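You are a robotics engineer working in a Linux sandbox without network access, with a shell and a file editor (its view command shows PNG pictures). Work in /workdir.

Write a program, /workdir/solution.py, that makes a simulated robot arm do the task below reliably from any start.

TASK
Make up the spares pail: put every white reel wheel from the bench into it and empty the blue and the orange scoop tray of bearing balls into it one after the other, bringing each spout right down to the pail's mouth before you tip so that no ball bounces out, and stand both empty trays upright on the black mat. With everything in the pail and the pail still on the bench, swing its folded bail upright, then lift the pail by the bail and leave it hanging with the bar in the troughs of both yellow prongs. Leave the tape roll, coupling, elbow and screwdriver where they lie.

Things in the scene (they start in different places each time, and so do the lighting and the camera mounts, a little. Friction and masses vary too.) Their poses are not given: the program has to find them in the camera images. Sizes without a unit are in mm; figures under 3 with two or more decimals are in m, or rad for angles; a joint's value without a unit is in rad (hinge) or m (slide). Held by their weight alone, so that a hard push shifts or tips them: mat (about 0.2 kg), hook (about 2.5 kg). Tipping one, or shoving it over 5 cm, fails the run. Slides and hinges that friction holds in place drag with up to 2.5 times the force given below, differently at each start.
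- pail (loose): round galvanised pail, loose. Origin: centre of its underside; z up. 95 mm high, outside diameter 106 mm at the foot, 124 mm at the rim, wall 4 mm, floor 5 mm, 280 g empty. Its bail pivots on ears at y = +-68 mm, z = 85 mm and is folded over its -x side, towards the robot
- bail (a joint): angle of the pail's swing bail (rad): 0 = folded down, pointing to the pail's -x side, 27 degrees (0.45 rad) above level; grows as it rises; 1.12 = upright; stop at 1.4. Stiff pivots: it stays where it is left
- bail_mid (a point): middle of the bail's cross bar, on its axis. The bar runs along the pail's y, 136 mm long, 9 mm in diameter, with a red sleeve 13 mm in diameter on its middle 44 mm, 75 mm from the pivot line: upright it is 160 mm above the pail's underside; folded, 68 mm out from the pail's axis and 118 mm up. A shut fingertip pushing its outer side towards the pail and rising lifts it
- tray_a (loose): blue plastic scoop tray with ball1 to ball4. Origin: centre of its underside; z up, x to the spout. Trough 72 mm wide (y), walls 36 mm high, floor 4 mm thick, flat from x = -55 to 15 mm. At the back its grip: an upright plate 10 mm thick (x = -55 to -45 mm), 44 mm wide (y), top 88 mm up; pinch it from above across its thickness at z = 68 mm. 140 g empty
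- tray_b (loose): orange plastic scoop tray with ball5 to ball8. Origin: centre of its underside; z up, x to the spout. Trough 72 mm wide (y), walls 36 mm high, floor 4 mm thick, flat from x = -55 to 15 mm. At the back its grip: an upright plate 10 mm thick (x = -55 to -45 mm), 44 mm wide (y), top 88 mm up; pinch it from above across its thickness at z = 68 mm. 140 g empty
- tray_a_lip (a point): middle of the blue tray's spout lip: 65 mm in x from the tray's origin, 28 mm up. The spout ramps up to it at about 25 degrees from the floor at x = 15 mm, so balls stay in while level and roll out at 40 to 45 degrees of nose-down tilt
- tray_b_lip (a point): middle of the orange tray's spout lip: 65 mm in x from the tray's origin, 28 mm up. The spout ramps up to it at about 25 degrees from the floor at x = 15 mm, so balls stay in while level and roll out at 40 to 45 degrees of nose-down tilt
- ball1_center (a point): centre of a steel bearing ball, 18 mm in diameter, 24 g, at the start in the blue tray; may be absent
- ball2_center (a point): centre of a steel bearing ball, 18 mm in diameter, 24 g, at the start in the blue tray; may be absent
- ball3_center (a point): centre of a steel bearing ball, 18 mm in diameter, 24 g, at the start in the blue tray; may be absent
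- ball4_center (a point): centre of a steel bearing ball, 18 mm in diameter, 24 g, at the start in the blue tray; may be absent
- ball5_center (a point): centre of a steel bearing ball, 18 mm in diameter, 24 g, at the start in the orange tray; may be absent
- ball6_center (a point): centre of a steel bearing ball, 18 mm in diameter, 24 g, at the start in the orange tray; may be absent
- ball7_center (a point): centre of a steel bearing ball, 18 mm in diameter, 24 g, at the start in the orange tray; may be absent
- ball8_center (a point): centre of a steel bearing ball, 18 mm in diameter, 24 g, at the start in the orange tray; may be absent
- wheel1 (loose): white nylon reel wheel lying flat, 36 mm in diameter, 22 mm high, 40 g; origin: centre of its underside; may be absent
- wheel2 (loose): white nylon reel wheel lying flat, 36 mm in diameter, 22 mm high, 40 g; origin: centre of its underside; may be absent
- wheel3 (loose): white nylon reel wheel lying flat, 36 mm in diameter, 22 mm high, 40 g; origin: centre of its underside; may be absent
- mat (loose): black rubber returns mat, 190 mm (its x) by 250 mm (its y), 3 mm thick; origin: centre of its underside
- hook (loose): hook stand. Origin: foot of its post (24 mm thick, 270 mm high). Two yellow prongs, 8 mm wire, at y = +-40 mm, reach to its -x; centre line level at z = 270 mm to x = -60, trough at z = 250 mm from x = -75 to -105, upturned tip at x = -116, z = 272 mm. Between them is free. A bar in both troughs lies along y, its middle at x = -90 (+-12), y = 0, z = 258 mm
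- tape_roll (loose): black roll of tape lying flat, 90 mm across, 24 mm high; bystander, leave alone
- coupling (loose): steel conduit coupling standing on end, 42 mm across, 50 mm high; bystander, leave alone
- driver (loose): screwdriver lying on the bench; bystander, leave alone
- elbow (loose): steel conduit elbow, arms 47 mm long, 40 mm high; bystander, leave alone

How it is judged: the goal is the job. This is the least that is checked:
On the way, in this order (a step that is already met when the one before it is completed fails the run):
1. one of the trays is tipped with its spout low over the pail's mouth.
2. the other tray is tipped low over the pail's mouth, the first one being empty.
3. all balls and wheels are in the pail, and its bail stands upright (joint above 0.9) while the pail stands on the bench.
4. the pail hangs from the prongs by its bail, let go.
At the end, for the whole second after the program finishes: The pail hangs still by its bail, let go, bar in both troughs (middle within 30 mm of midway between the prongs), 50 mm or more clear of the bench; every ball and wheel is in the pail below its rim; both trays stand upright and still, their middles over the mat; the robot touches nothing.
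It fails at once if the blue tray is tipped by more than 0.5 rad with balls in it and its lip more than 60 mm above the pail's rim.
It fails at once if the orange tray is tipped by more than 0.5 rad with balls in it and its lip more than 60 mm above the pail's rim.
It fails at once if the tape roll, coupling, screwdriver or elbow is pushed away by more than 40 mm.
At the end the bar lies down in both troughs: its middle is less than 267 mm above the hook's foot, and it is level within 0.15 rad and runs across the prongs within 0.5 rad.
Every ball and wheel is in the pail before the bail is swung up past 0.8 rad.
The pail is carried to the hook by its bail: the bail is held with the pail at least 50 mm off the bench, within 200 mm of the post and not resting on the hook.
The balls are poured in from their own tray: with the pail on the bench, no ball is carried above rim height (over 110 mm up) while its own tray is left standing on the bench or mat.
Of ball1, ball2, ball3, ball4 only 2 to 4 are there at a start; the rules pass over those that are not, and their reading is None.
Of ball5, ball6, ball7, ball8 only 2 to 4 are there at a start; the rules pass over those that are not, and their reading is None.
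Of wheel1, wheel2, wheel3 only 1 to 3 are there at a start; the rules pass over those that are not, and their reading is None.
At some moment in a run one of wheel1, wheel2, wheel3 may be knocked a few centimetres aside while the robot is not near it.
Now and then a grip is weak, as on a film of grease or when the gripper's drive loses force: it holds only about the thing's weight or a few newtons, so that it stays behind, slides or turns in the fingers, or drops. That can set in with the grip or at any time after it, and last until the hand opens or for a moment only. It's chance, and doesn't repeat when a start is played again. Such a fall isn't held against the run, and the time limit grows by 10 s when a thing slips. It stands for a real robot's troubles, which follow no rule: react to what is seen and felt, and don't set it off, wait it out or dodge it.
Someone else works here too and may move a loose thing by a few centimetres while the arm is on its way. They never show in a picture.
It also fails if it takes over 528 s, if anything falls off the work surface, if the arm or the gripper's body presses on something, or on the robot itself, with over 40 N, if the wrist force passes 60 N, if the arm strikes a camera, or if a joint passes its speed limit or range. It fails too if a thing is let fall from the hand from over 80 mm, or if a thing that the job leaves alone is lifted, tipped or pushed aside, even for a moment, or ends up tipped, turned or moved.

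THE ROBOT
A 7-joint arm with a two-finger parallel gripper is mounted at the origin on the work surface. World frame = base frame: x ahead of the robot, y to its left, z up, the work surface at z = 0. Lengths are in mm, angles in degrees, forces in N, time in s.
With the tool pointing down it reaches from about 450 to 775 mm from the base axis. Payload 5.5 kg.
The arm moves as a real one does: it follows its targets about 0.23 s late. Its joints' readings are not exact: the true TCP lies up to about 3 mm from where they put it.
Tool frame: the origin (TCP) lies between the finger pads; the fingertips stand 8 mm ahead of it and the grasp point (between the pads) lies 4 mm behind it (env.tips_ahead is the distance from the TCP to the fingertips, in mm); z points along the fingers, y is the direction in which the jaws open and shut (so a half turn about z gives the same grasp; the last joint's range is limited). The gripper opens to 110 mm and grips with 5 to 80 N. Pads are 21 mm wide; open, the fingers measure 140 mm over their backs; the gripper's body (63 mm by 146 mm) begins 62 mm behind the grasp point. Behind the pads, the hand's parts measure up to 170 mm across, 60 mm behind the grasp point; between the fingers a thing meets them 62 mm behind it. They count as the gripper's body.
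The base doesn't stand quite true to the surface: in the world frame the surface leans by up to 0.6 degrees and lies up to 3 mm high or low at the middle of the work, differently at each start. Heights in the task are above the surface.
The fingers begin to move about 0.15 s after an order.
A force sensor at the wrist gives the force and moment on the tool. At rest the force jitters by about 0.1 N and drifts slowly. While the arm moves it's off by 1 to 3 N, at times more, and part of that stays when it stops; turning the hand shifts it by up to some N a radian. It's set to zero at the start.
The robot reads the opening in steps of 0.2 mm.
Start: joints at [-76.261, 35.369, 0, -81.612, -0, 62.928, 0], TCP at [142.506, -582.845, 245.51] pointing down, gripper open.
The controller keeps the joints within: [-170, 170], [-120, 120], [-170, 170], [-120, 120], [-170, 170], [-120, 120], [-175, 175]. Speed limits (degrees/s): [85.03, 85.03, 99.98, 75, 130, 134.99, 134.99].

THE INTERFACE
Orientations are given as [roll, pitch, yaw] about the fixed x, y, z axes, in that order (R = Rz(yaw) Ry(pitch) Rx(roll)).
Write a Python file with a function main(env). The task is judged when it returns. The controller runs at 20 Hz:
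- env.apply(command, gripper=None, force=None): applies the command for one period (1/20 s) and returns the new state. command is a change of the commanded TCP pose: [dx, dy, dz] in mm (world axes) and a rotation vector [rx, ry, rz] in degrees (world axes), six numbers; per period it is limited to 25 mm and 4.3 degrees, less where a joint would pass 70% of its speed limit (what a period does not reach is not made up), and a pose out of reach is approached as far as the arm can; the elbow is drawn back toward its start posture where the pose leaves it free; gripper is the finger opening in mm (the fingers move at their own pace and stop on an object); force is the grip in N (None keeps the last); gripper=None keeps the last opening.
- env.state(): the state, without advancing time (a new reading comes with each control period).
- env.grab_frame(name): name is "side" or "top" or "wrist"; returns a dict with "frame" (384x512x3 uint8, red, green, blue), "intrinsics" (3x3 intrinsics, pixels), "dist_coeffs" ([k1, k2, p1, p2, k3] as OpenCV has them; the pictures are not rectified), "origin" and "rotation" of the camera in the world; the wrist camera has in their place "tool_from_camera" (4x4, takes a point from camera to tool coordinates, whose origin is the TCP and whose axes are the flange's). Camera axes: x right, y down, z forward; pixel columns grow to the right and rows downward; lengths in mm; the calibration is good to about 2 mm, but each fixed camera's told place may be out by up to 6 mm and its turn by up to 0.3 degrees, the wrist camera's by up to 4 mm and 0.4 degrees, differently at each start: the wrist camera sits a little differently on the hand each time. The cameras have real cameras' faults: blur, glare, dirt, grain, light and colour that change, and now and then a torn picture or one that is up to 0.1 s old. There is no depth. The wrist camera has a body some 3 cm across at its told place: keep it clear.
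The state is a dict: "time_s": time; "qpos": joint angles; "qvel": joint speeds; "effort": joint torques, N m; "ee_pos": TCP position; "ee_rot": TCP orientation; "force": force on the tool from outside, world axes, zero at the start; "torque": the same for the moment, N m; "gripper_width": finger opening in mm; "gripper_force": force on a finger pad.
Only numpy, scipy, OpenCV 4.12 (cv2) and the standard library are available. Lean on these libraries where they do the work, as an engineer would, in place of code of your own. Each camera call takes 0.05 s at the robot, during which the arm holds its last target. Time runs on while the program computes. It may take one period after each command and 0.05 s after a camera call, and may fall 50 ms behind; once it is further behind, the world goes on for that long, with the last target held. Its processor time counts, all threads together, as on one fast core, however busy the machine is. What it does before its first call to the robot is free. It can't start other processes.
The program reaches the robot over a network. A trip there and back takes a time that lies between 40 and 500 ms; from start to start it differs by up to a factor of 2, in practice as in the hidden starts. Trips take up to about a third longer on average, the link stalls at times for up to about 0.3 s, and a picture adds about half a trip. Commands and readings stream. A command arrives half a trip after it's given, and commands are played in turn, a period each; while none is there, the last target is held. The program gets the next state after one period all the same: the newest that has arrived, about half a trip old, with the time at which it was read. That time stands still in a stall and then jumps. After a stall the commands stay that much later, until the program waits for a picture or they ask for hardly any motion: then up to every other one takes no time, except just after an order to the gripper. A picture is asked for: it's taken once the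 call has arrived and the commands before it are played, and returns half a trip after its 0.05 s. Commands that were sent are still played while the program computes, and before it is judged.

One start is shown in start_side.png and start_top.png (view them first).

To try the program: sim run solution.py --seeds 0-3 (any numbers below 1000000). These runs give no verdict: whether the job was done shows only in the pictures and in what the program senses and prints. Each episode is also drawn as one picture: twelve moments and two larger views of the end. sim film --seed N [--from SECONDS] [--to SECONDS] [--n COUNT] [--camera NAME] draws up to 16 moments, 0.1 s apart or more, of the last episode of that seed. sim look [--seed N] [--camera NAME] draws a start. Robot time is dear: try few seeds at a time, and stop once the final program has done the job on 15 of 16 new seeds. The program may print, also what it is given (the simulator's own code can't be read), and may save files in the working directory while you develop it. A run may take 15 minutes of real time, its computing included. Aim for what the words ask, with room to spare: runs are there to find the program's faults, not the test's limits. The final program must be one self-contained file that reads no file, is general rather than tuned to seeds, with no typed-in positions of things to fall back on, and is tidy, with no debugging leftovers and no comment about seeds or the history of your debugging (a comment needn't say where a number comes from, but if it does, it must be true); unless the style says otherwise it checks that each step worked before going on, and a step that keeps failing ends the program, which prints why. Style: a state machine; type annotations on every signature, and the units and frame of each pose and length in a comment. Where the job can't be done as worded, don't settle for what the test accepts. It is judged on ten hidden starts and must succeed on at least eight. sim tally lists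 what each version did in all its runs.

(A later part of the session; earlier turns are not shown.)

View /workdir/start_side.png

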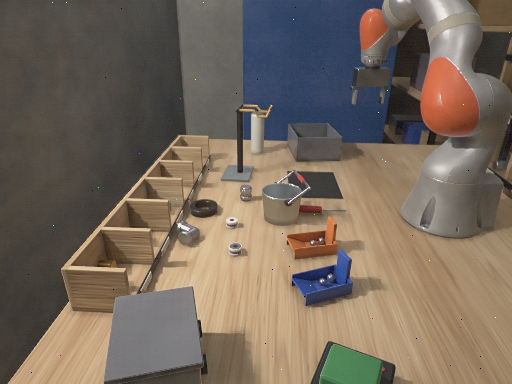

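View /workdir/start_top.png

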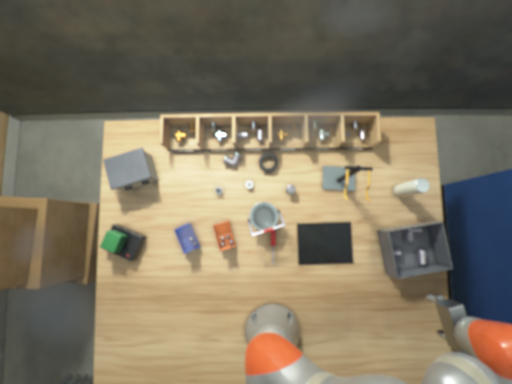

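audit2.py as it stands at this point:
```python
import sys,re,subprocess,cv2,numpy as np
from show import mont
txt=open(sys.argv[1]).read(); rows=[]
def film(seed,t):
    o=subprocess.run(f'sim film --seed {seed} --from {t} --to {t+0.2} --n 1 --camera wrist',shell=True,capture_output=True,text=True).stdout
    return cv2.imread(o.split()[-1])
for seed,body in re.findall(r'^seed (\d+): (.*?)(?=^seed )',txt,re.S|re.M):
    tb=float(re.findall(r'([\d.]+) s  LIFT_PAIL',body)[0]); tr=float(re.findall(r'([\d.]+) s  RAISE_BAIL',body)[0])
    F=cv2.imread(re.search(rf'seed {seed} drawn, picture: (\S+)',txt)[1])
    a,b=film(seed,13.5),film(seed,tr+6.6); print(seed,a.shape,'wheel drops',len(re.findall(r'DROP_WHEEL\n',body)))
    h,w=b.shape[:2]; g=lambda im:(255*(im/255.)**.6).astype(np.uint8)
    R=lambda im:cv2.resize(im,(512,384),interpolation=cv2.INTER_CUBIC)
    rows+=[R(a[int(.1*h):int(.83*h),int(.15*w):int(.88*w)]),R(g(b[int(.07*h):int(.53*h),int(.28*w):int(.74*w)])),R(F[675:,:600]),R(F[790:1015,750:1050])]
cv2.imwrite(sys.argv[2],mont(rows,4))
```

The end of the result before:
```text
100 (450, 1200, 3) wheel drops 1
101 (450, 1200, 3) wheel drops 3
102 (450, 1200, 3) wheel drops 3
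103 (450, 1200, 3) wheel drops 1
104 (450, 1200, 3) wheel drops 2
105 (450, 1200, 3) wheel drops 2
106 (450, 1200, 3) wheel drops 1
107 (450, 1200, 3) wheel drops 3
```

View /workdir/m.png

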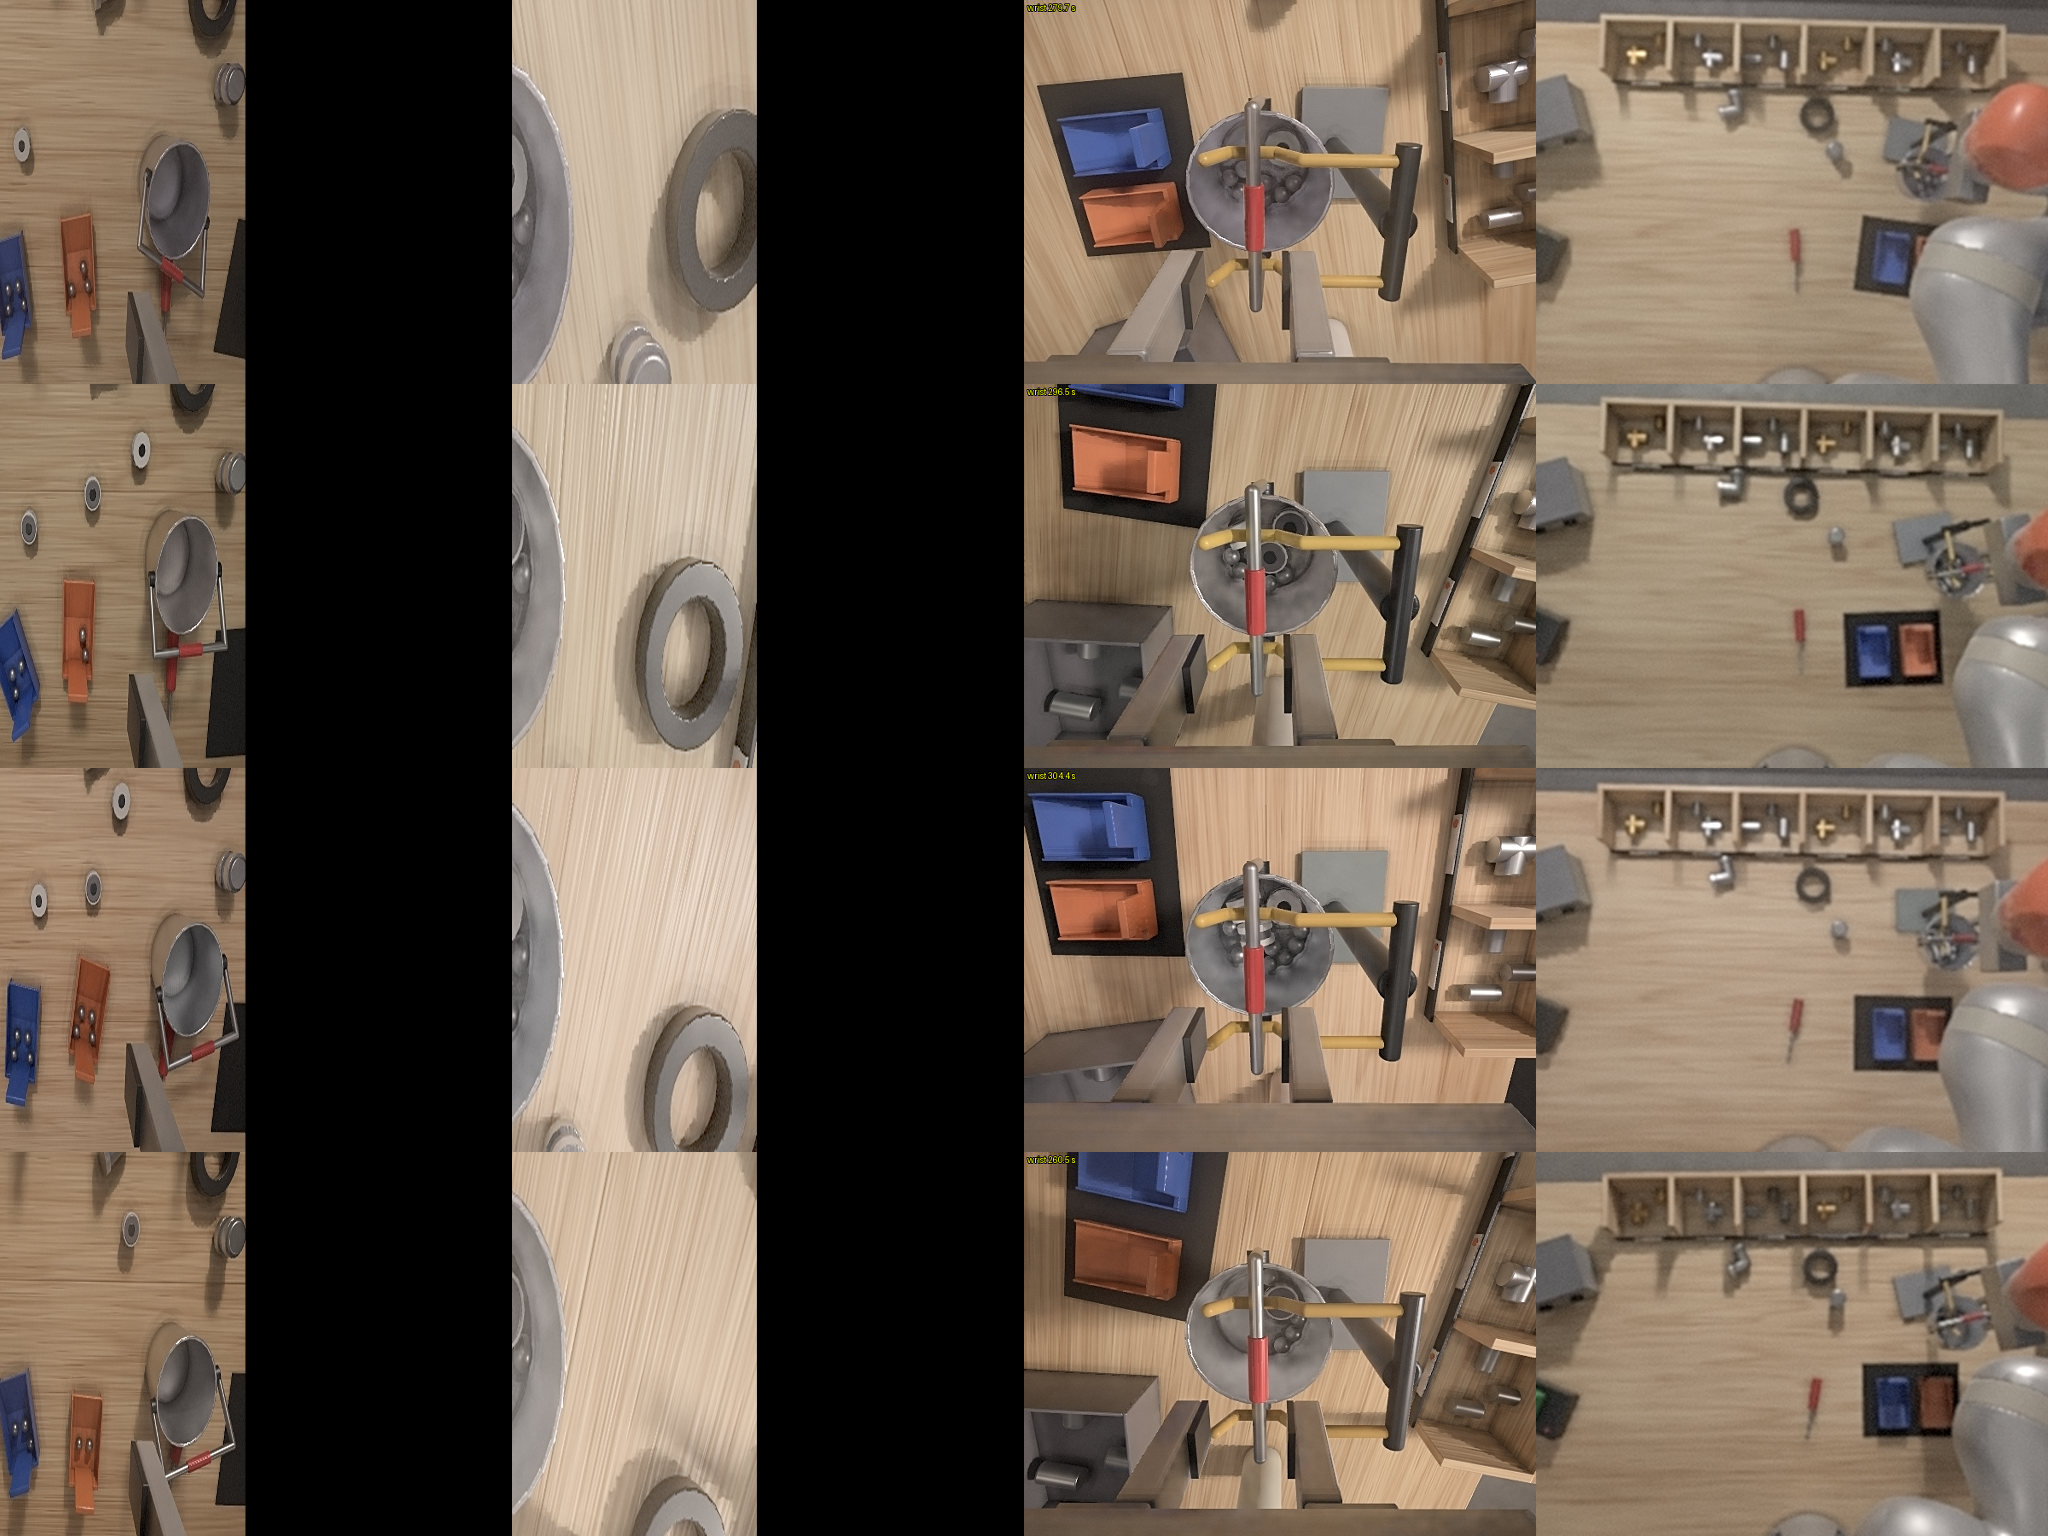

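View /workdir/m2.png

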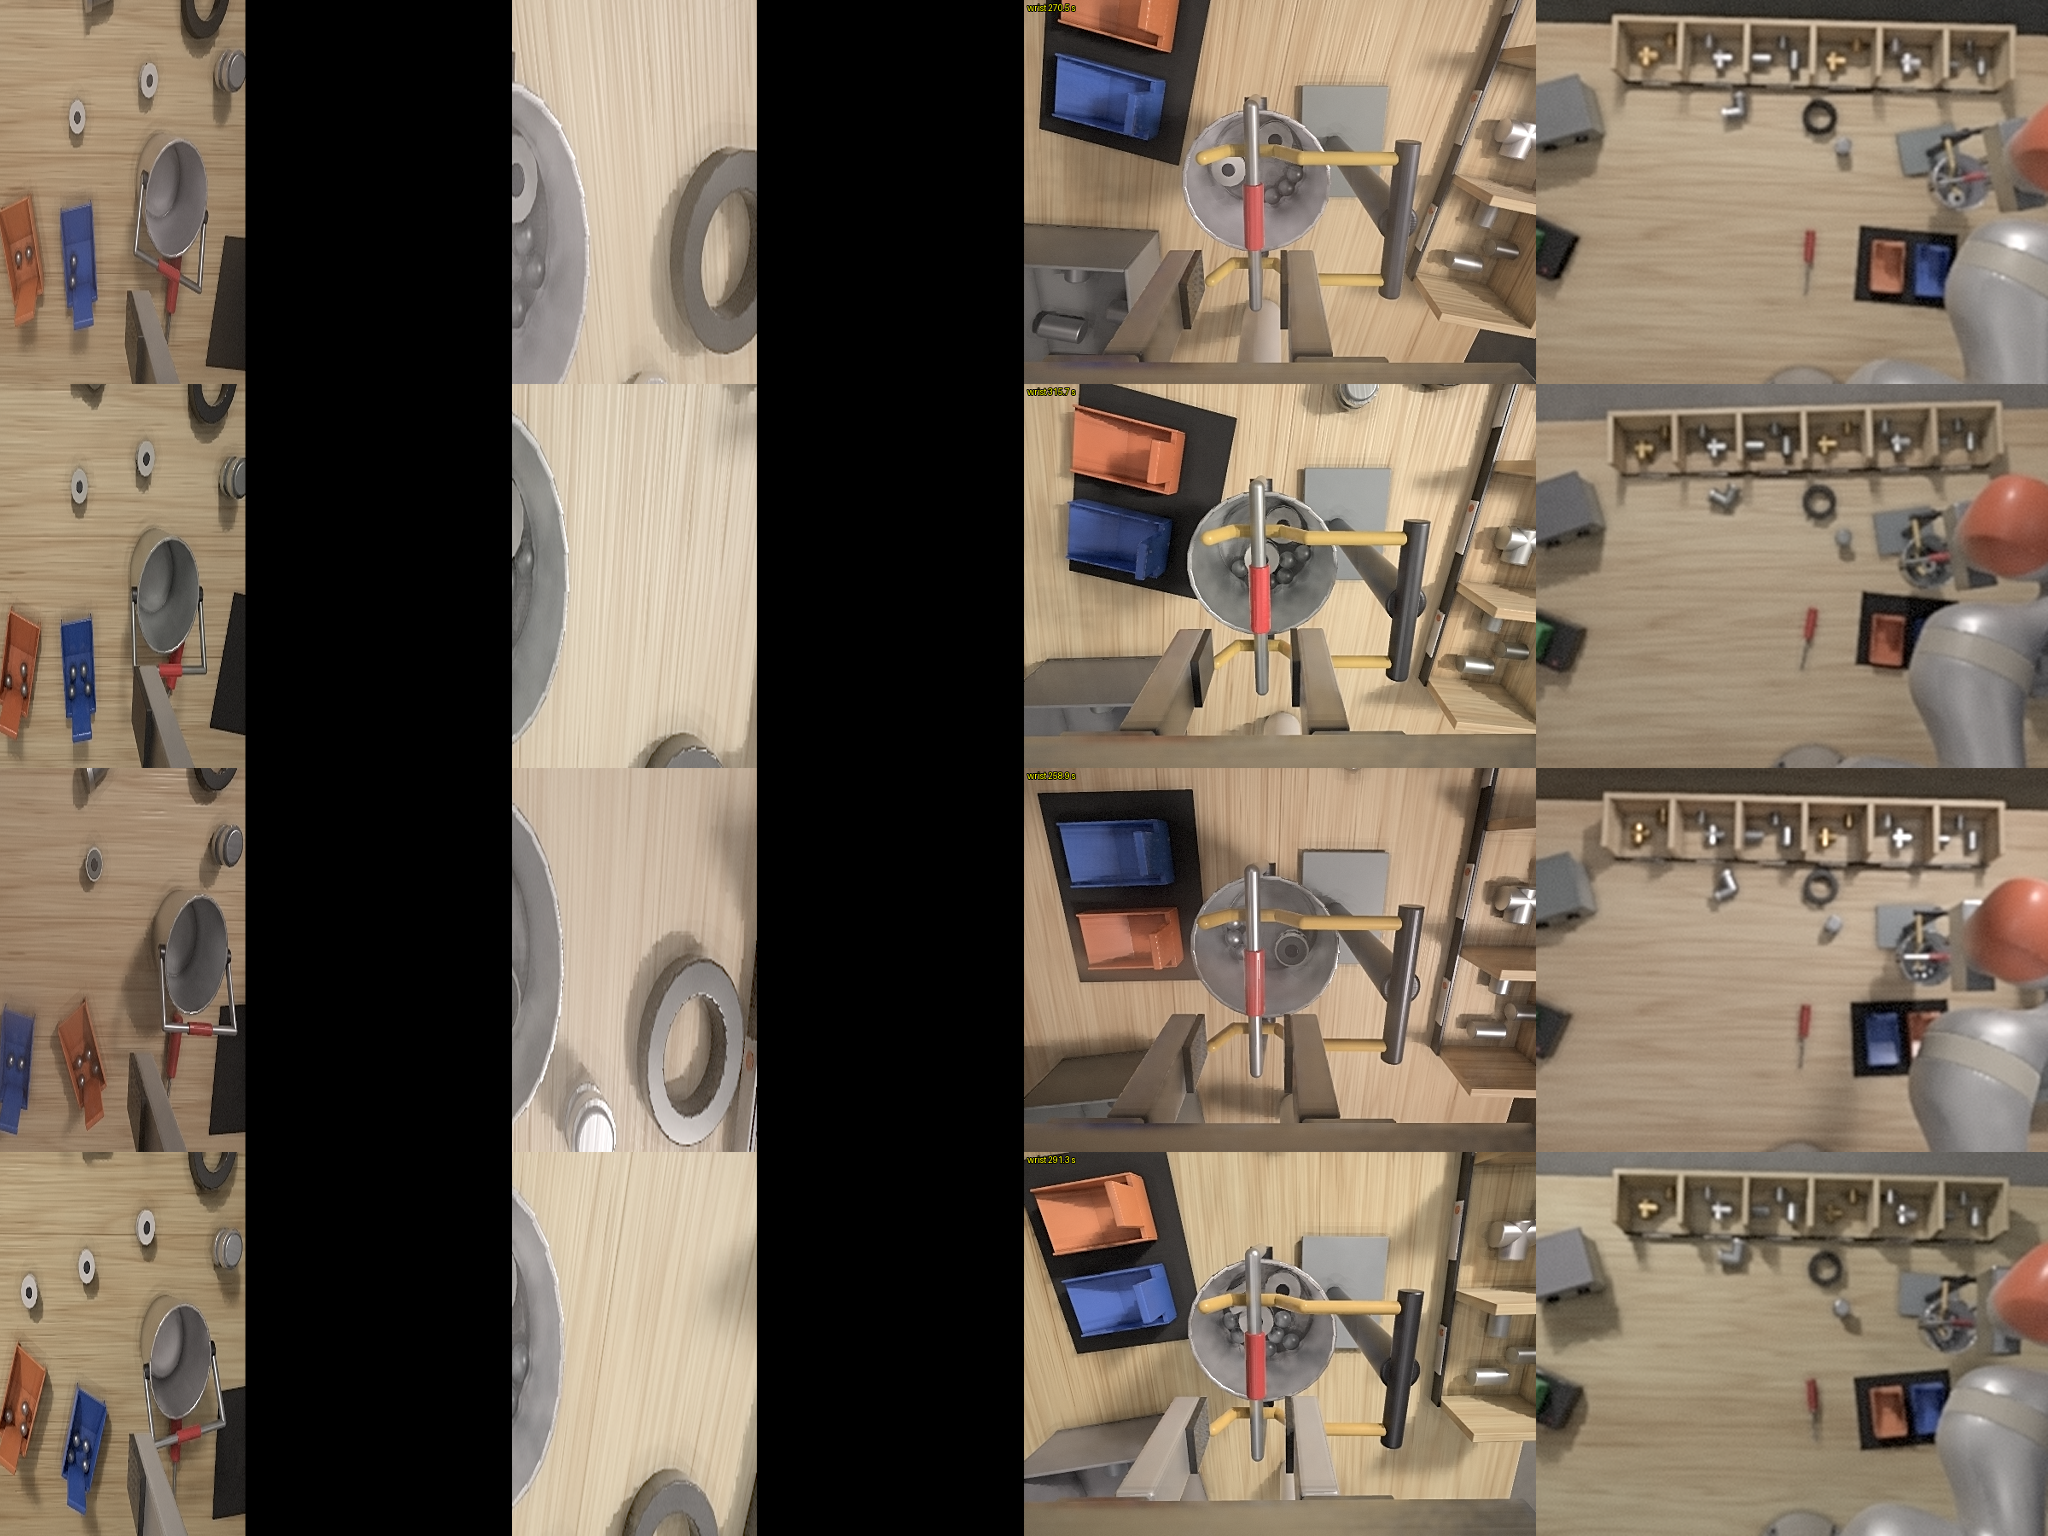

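```bash
cd /workdir; sed -i 's/return cv2.imread(o.split()\[-1\])/return cv2.imread(o.split()[-1])[:,:600]/; s/b\[int(.07\*h):int(.53\*h),int(.28\*w):int(.74\*w)\]/b[int(.1*h):int(.5*h),int(.3*w):int(.7*w)]/' audit2.py; sed -i 's/    rows+=\[R(a\(.*\)),R(F\[675.*/    rows+=[R(a\1)] if len(sys.argv)>3 else [R(a\1),R(F[675:,:600]),R(F[790:1015,750:1050])]/' audit2.py; cat b1.txt b2.txt > b12.txt; python3 audit2.py b12.txt m.png short; sim run solution.py --seeds 108-111 > b3.txt; sim run solution.py --seeds 112-115 > b4.txt; cat b3.txt b4.txt | grep -vE '^ +[0-9.]+ s  [A-Z_]+$|printed:'
```

View /workdir/m.png

```text
100 (450, 600, 3) wheel drops 1
101 (450, 600, 3) wheel drops 3
102 (450, 600, 3) wheel drops 3
103 (450, 600, 3) wheel drops 1
104 (450, 600, 3) wheel drops 2
105 (450, 600, 3) wheel drops 2
106 (450, 600, 3) wheel drops 1
107 (450, 600, 3) wheel drops 3
seed 108: ran (274.79 s, 17.45 s of it while the program computed)
  peaks (forces smoothed over 0.04 s; joint_speed as a share of its limit): {'wrist_N': 21.91, 'joint_speed': 0.55}; upsets: ['pail was moved 27 mm at 25.0 s', 'wheel3 knocked at 35.5 s']
     273.0 s  The pail is made up and hangs on the hook.
seed 109: ran (306.27 s, 13.47 s of it while the program computed)
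  peaks (forces smoothed over 0.04 s; joint_speed as a share of its limit): {'wrist_N': 19.53, 'joint_speed': 0.52}
     304.5 s  The pail is made up and hangs on the hook.
seed 110: ran (318.78 s, 12.39 s of it while the program computed)
  peaks (forces smoothed over 0.04 s; joint_speed as a share of its limit): {'wrist_N': 18.87, 'joint_speed': 0.55}; upsets: ['wheel2 knocked at 58.6 s']
     316.8 s  The pail is made up and hangs on the hook.
seed 111: ran (344.94 s, 10.7 s of it while the program computed)
  peaks (forces smoothed over 0.04 s; joint_speed as a share of its limit): {'wrist_N': 20.03, 'joint_speed': 0.57}; upsets: ['wheel1 knocked at 12.9 s']
     206.4 s  PICK_TRAY failed: the grip has too little force
     343.0 s  The pail is made up and hangs on the hook.
seed 108 drawn, picture: /workdir/pics/film_33_108.png
seed 109 drawn, picture: /workdir/pics/film_33_109.png
seed 110 drawn, picture: /workdir/pics/film_33_110.png
seed 111 drawn, picture: /workdir/pics/film_33_111.png
4 run
seed 112: ran (311.44 s, 14.31 s of it while the program computed)
  peaks (forces smoothed over 0.04 s; joint_speed as a share of its limit): {'wrist_N': 19.82, 'joint_speed': 0.55}; upsets: ['wheel1 knocked at 66.5 s']
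      75.8 s  PICK_WHEEL failed: the thing held has slipped out of the fingers
     195.3 s  PICK_TRAY failed: the grip has too little force
              while recovering: the thing held has slipped out of the fingers
     309.7 s  The pail is made up and hangs on the hook.
seed 113: ran (316.8 s, 16.97 s of it while the program computed)
  peaks (forces smoothed over 0.04 s; joint_speed as a share of its limit): {'wrist_N': 22.13, 'joint_speed': 0.52}
     315.0 s  The pail is made up and hangs on the hook.
seed 114: ran (328.01 s, 10.09 s of it while the program computed)
  peaks (forces smoothed over 0.04 s; joint_speed as a share of its limit): {'wrist_N': 18.98, 'joint_speed': 0.52}; upsets: ['wheel1 knocked at 8.9 s']
     178.4 s  PICK_TRAY failed: the grip has too little force
     196.2 s  PICK_TRAY failed: the grip has too little force
     326.1 s  The pail is made up and hangs on the hook.
seed 115: ran (261.66 s, 18.3 s of it while the program computed)
  peaks (forces smoothed over 0.04 s; joint_speed as a share of its limit): {'wrist_N': 20.81, 'joint_speed': 0.56}; upsets: ['wheel2 knocked at 9.1 s']
     259.9 s  The pail is made up and hangs on the hook.
seed 112 drawn, picture: /workdir/pics/film_37_112.png
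seed 113 drawn, picture: /workdir/pics/film_37_113.png
seed 114 drawn, picture: /workdir/pics/film_37_114.png
seed 115 drawn, picture: /workdir/pics/film_37_115.png
4 run
```

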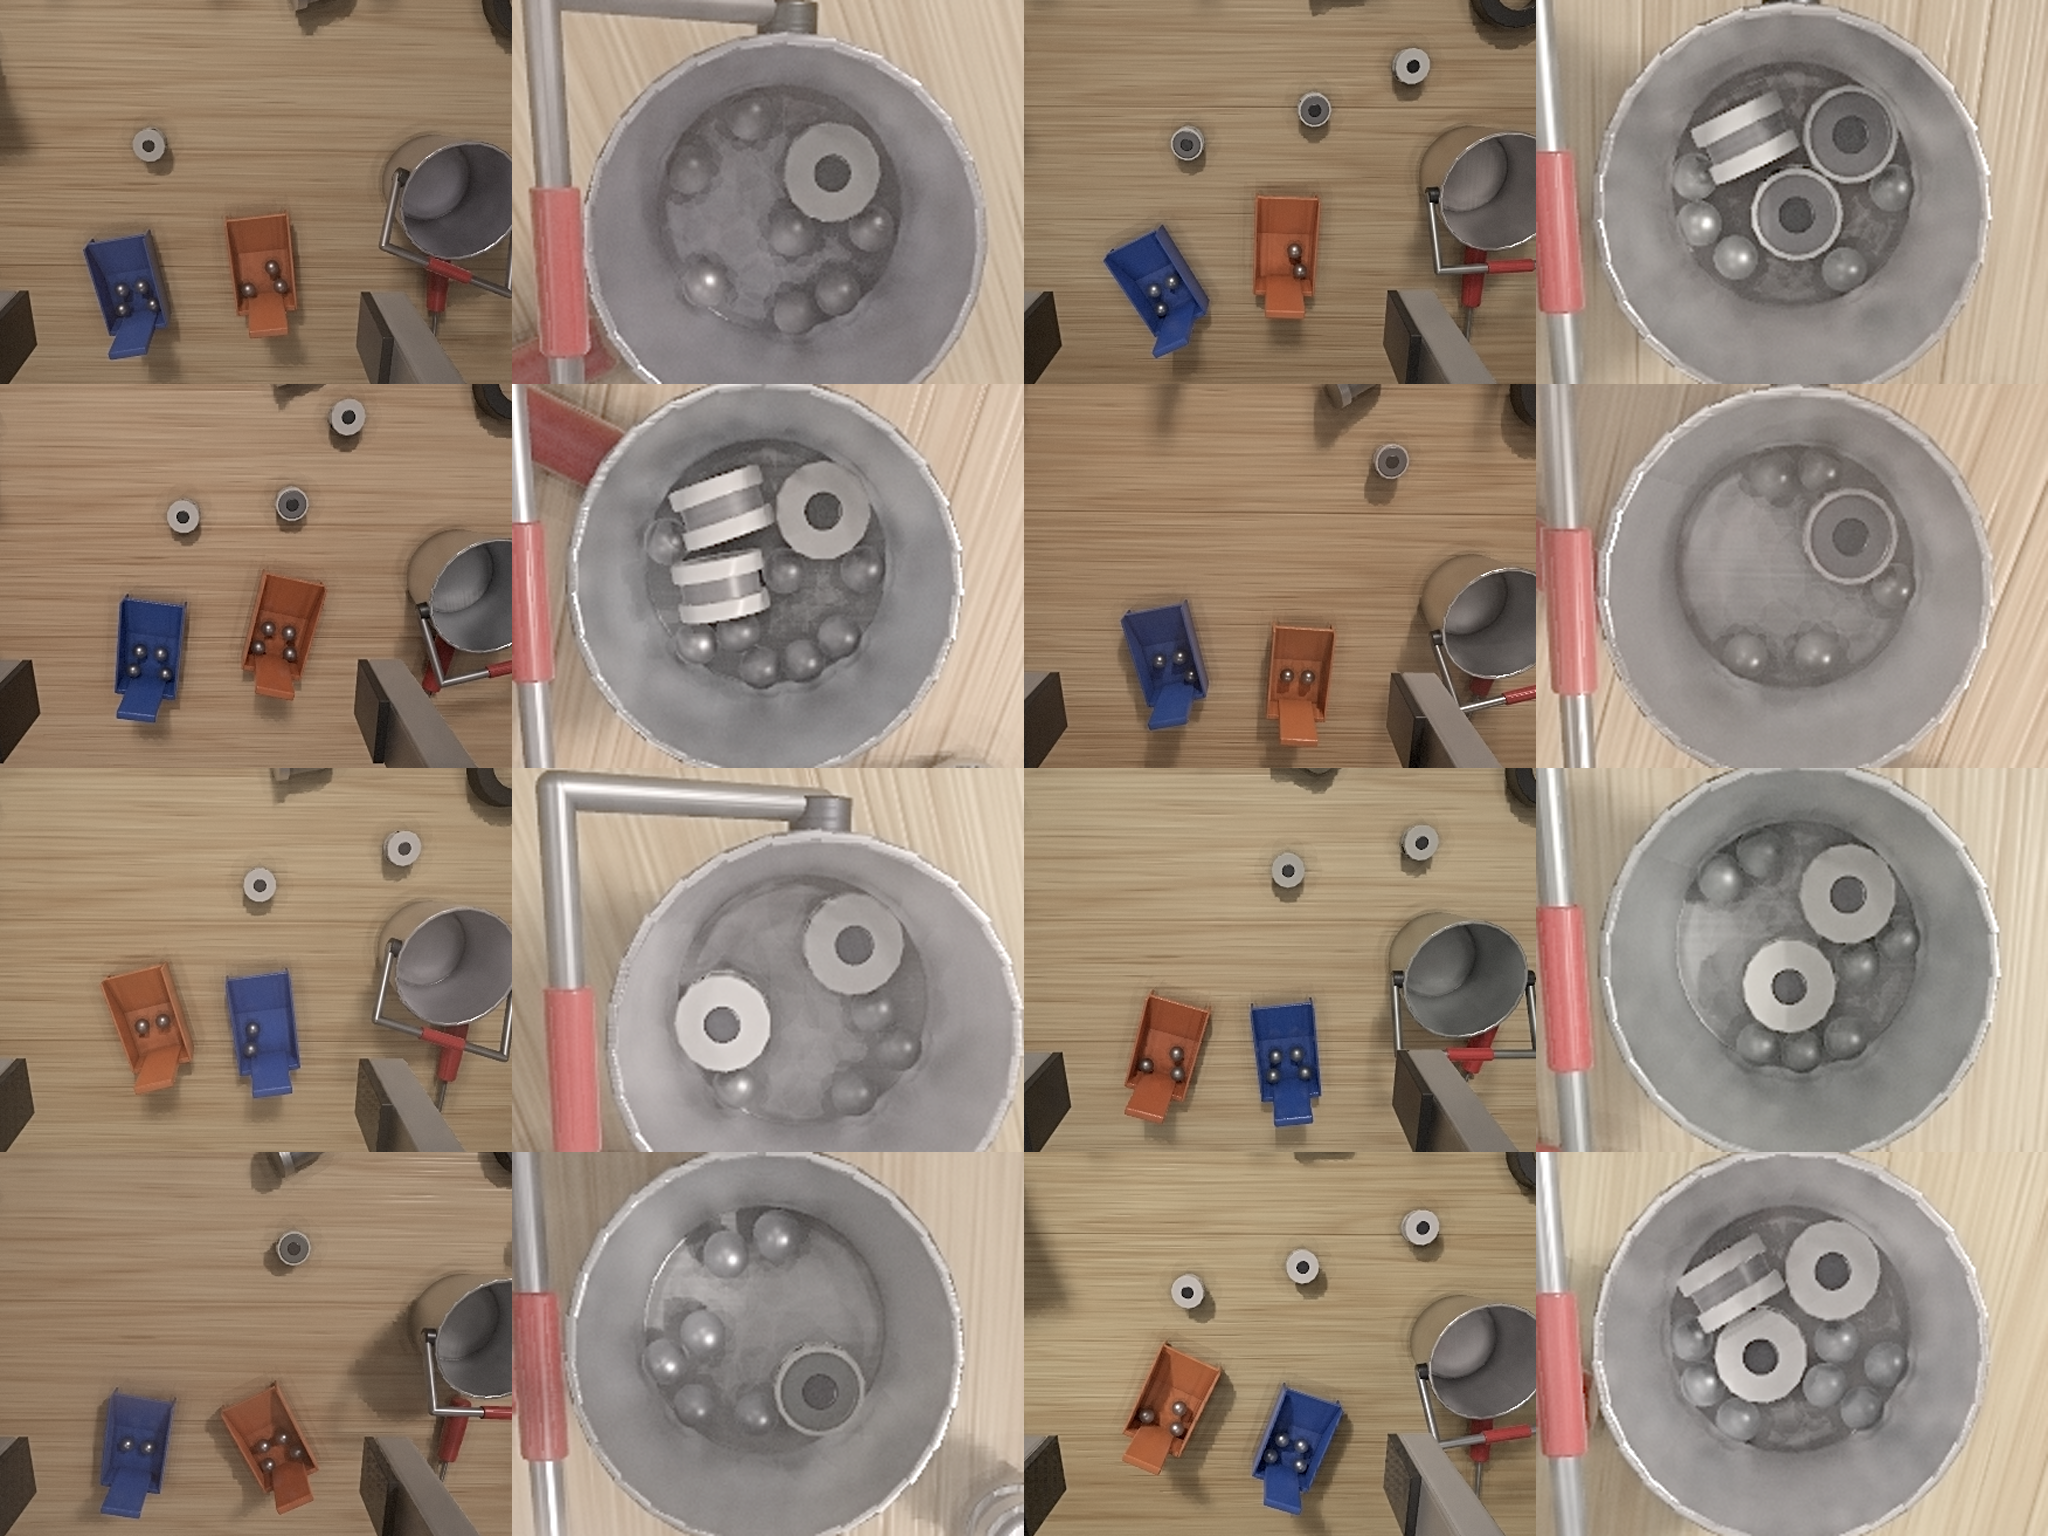

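```bash
cd /workdir; python3 audit2.py b3.txt m.png; python3 audit2.py b4.txt m2.png; md5sum solution.py; sim tally; grep -nE 'dbg|seed|open\(.*[rw]b' solution.py; python3 - <<'E'
import ast
t=ast.parse(open('/workdir/solution.py').read())
print('unannotated',[f.name for f in ast.walk(t) if isinstance(f,ast.FunctionDef) and (f.returns is None or any(a.annotation is None and a.arg!='self' for a in f.args.args+f.args.kwonlyargs))])
E
```

View /workdir/m.png

View /workdir/m2.png

```text
108 (450, 600, 3) wheel drops 1
109 (450, 600, 3) wheel drops 3
110 (450, 600, 3) wheel drops 3
111 (450, 600, 3) wheel drops 3
112 (450, 600, 3) wheel drops 2
113 (450, 600, 3) wheel drops 3
114 (450, 600, 3) wheel drops 2
115 (450, 600, 3) wheel drops 1
06d6a5915d114cb0f96bd859d491a488  solution.py
version 1, survey.py: 1 runs, on seeds 0; peak wrist force 0 N, highest fall 0 mm, largest shift of a thing to be left alone 0 mm
version 2, survey.py: 3 runs, on seeds 0-2; peak wrist force 1 N, highest fall 0 mm, largest shift of a thing to be left alone 0 mm
version 3, survey.py: 4 runs, on seeds 0,8-9,11; peak wrist force 1 N, highest fall 0 mm, largest shift of a thing to be left alone 0 mm
version 4, dev.py: 1 runs, on seeds 0; peak wrist force 60 N, highest fall 30 mm, largest shift of a thing to be left alone 0 mm
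version 5, dev.py: 1 runs, on seeds 1; peak wrist force 6 N, highest fall 83 mm, largest shift of a thing to be left alone 0 mm
version 6, dev.py: 2 runs, on seeds 2-3; peak wrist force 28 N, highest fall 96 mm, largest shift of a thing to be left alone 0 mm
version 7, dev.py: 4 runs, on seeds 2,4-6; peak wrist force 21 N, highest fall 125 mm, largest shift of a thing to be left alone 0 mm
version 8, inj.py: 2 runs, on seeds 7-8; peak wrist force 20 N, highest fall 118 mm, largest shift of a thing to be left alone 0 mm
version 9, lean.py: 1 runs, on seeds 7; peak wrist force 1 N, highest fall 23 mm, largest shift of a thing to be left alone 0 mm
version 10, lean.py: 1 runs, on seeds 8; peak wrist force 2 N, highest fall 0 mm, largest shift of a thing to be left alone 0 mm
version 11, lean.py: 1 runs, on seeds 3; peak wrist force 2 N, highest fall 31 mm, largest shift of a thing to be left alone 0 mm
version 12, solution.py as it stands: 16 runs, on seeds 100-115; peak wrist force 22 N, highest fall 116 mm, largest shift of a thing to be left alone 0 mm
unannotated []
```

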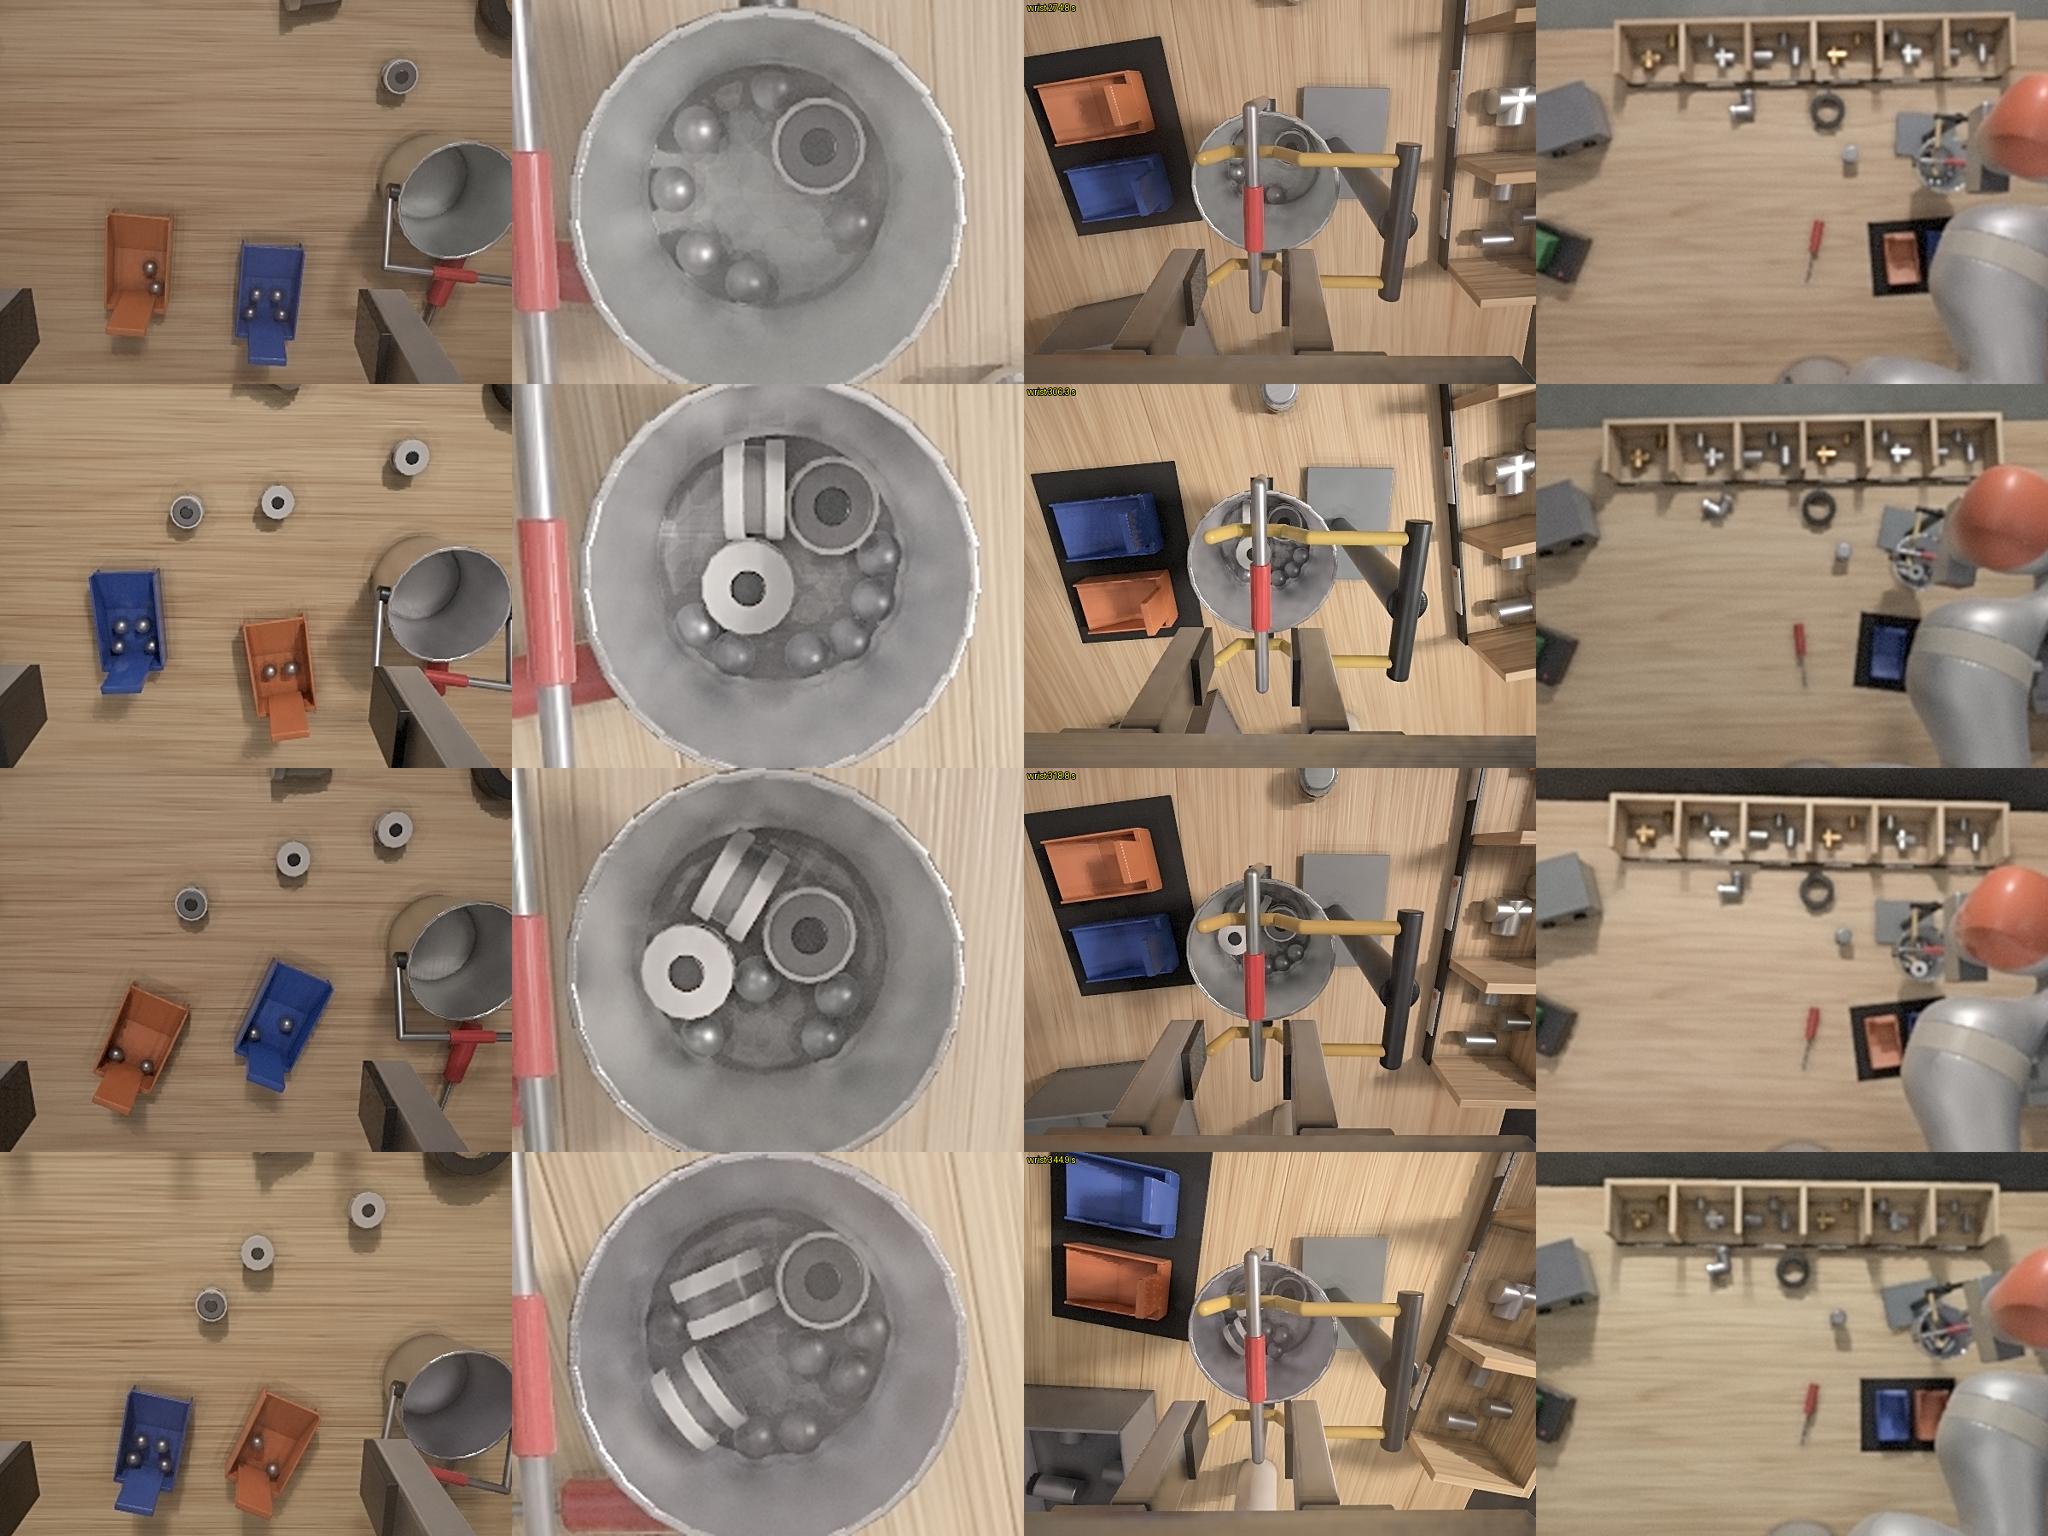

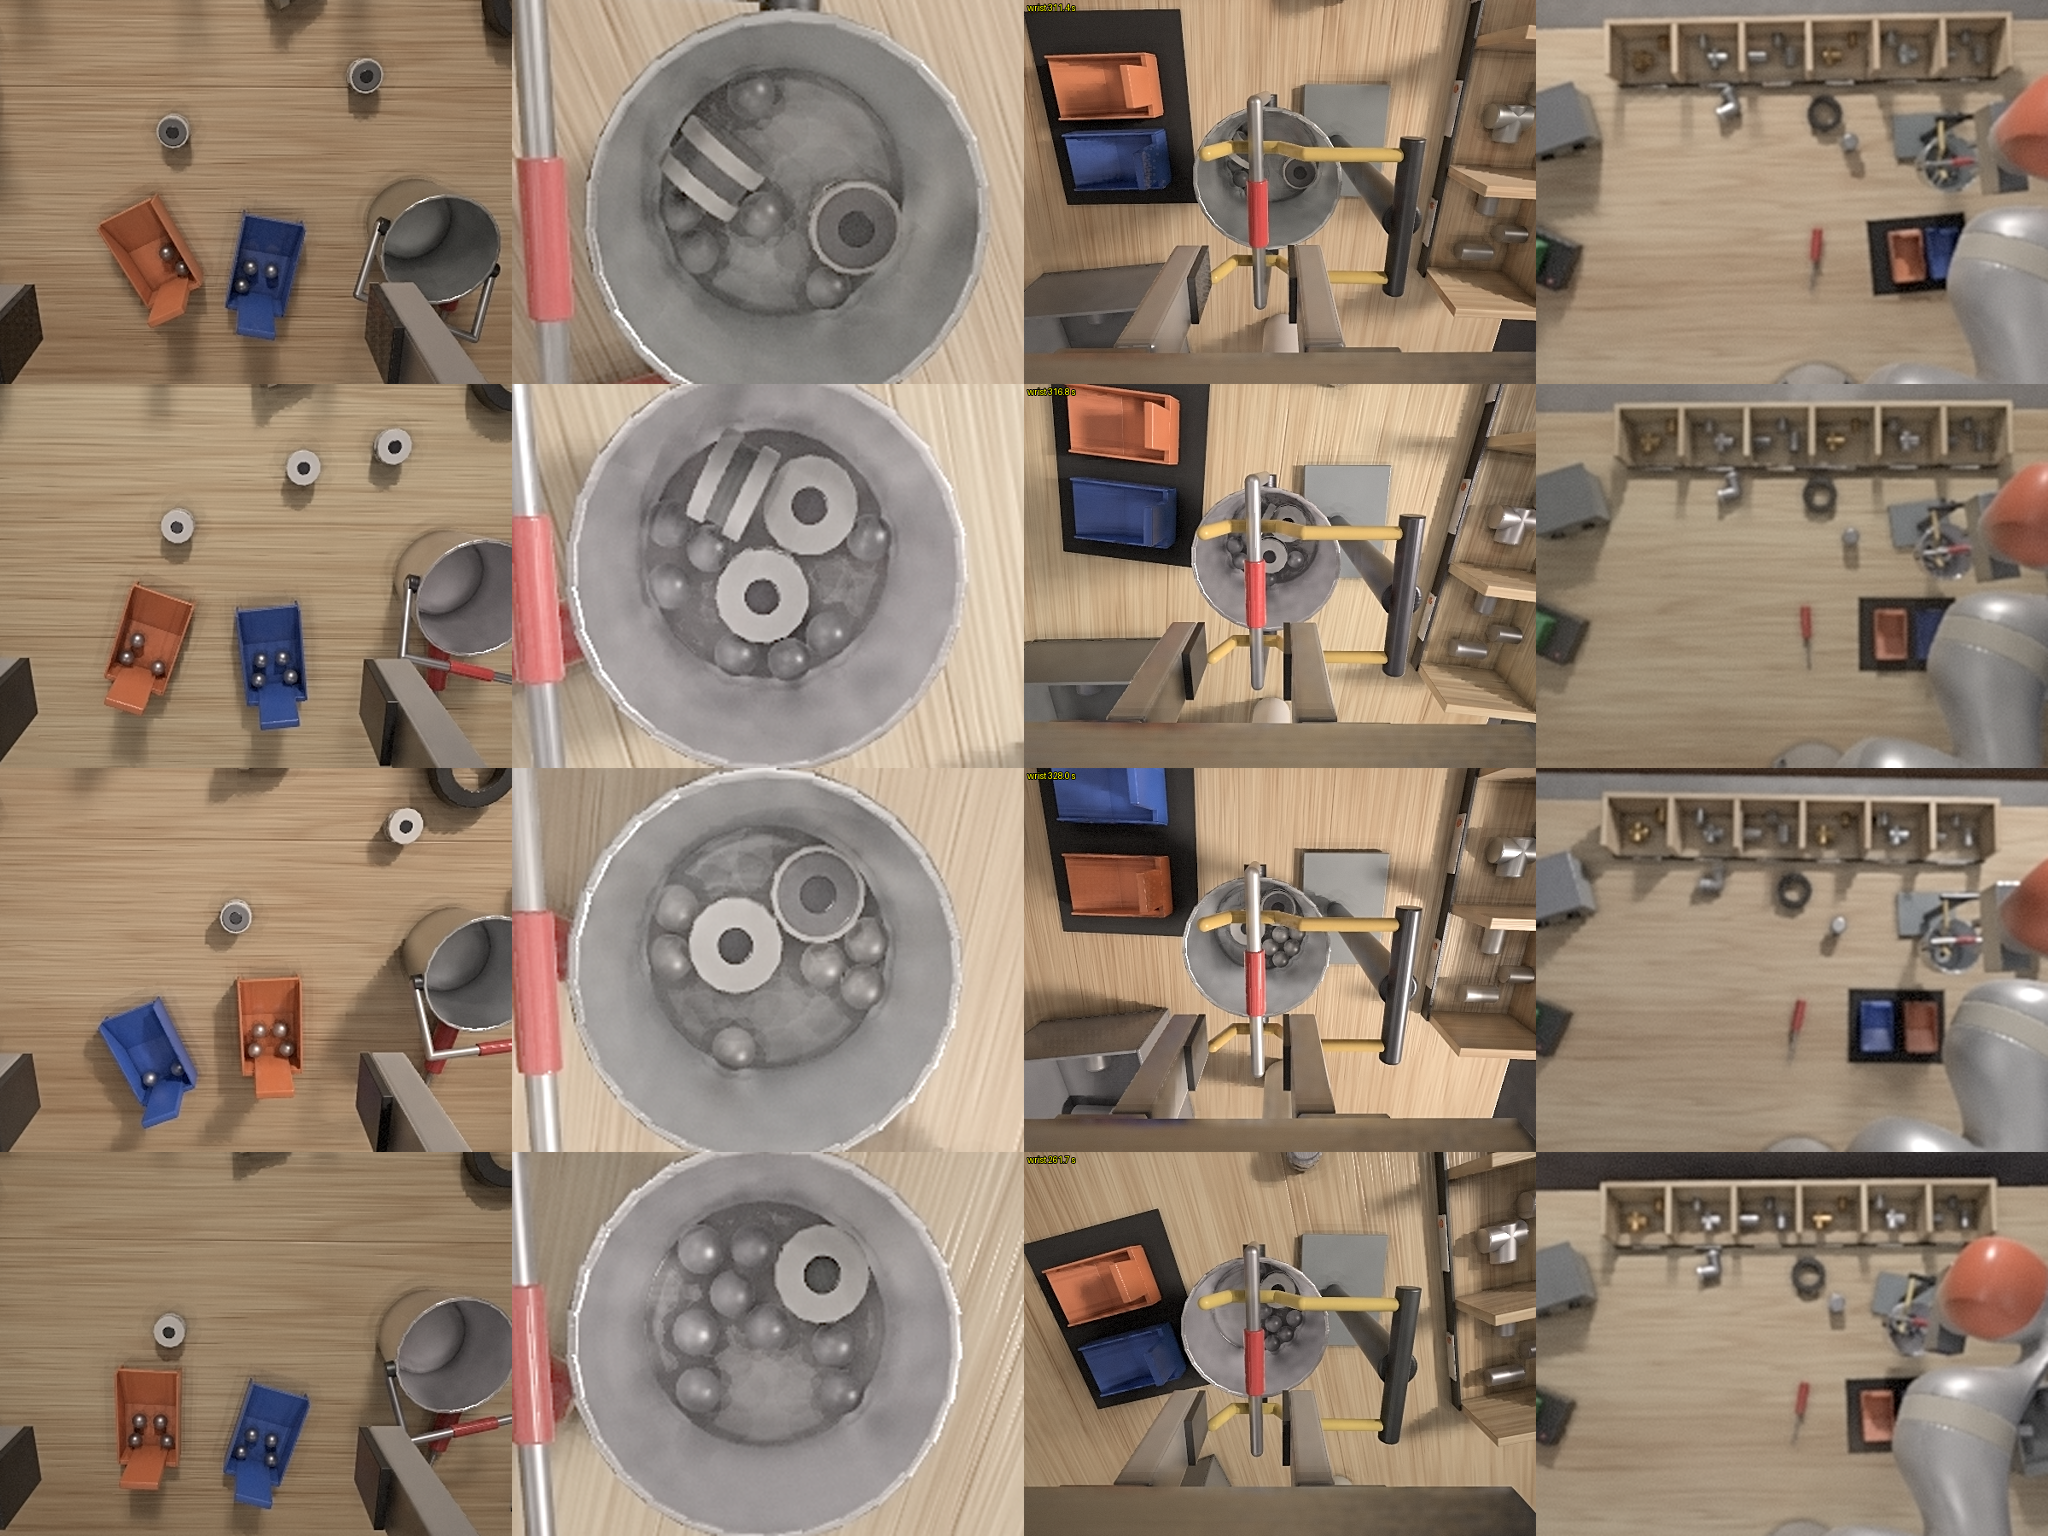

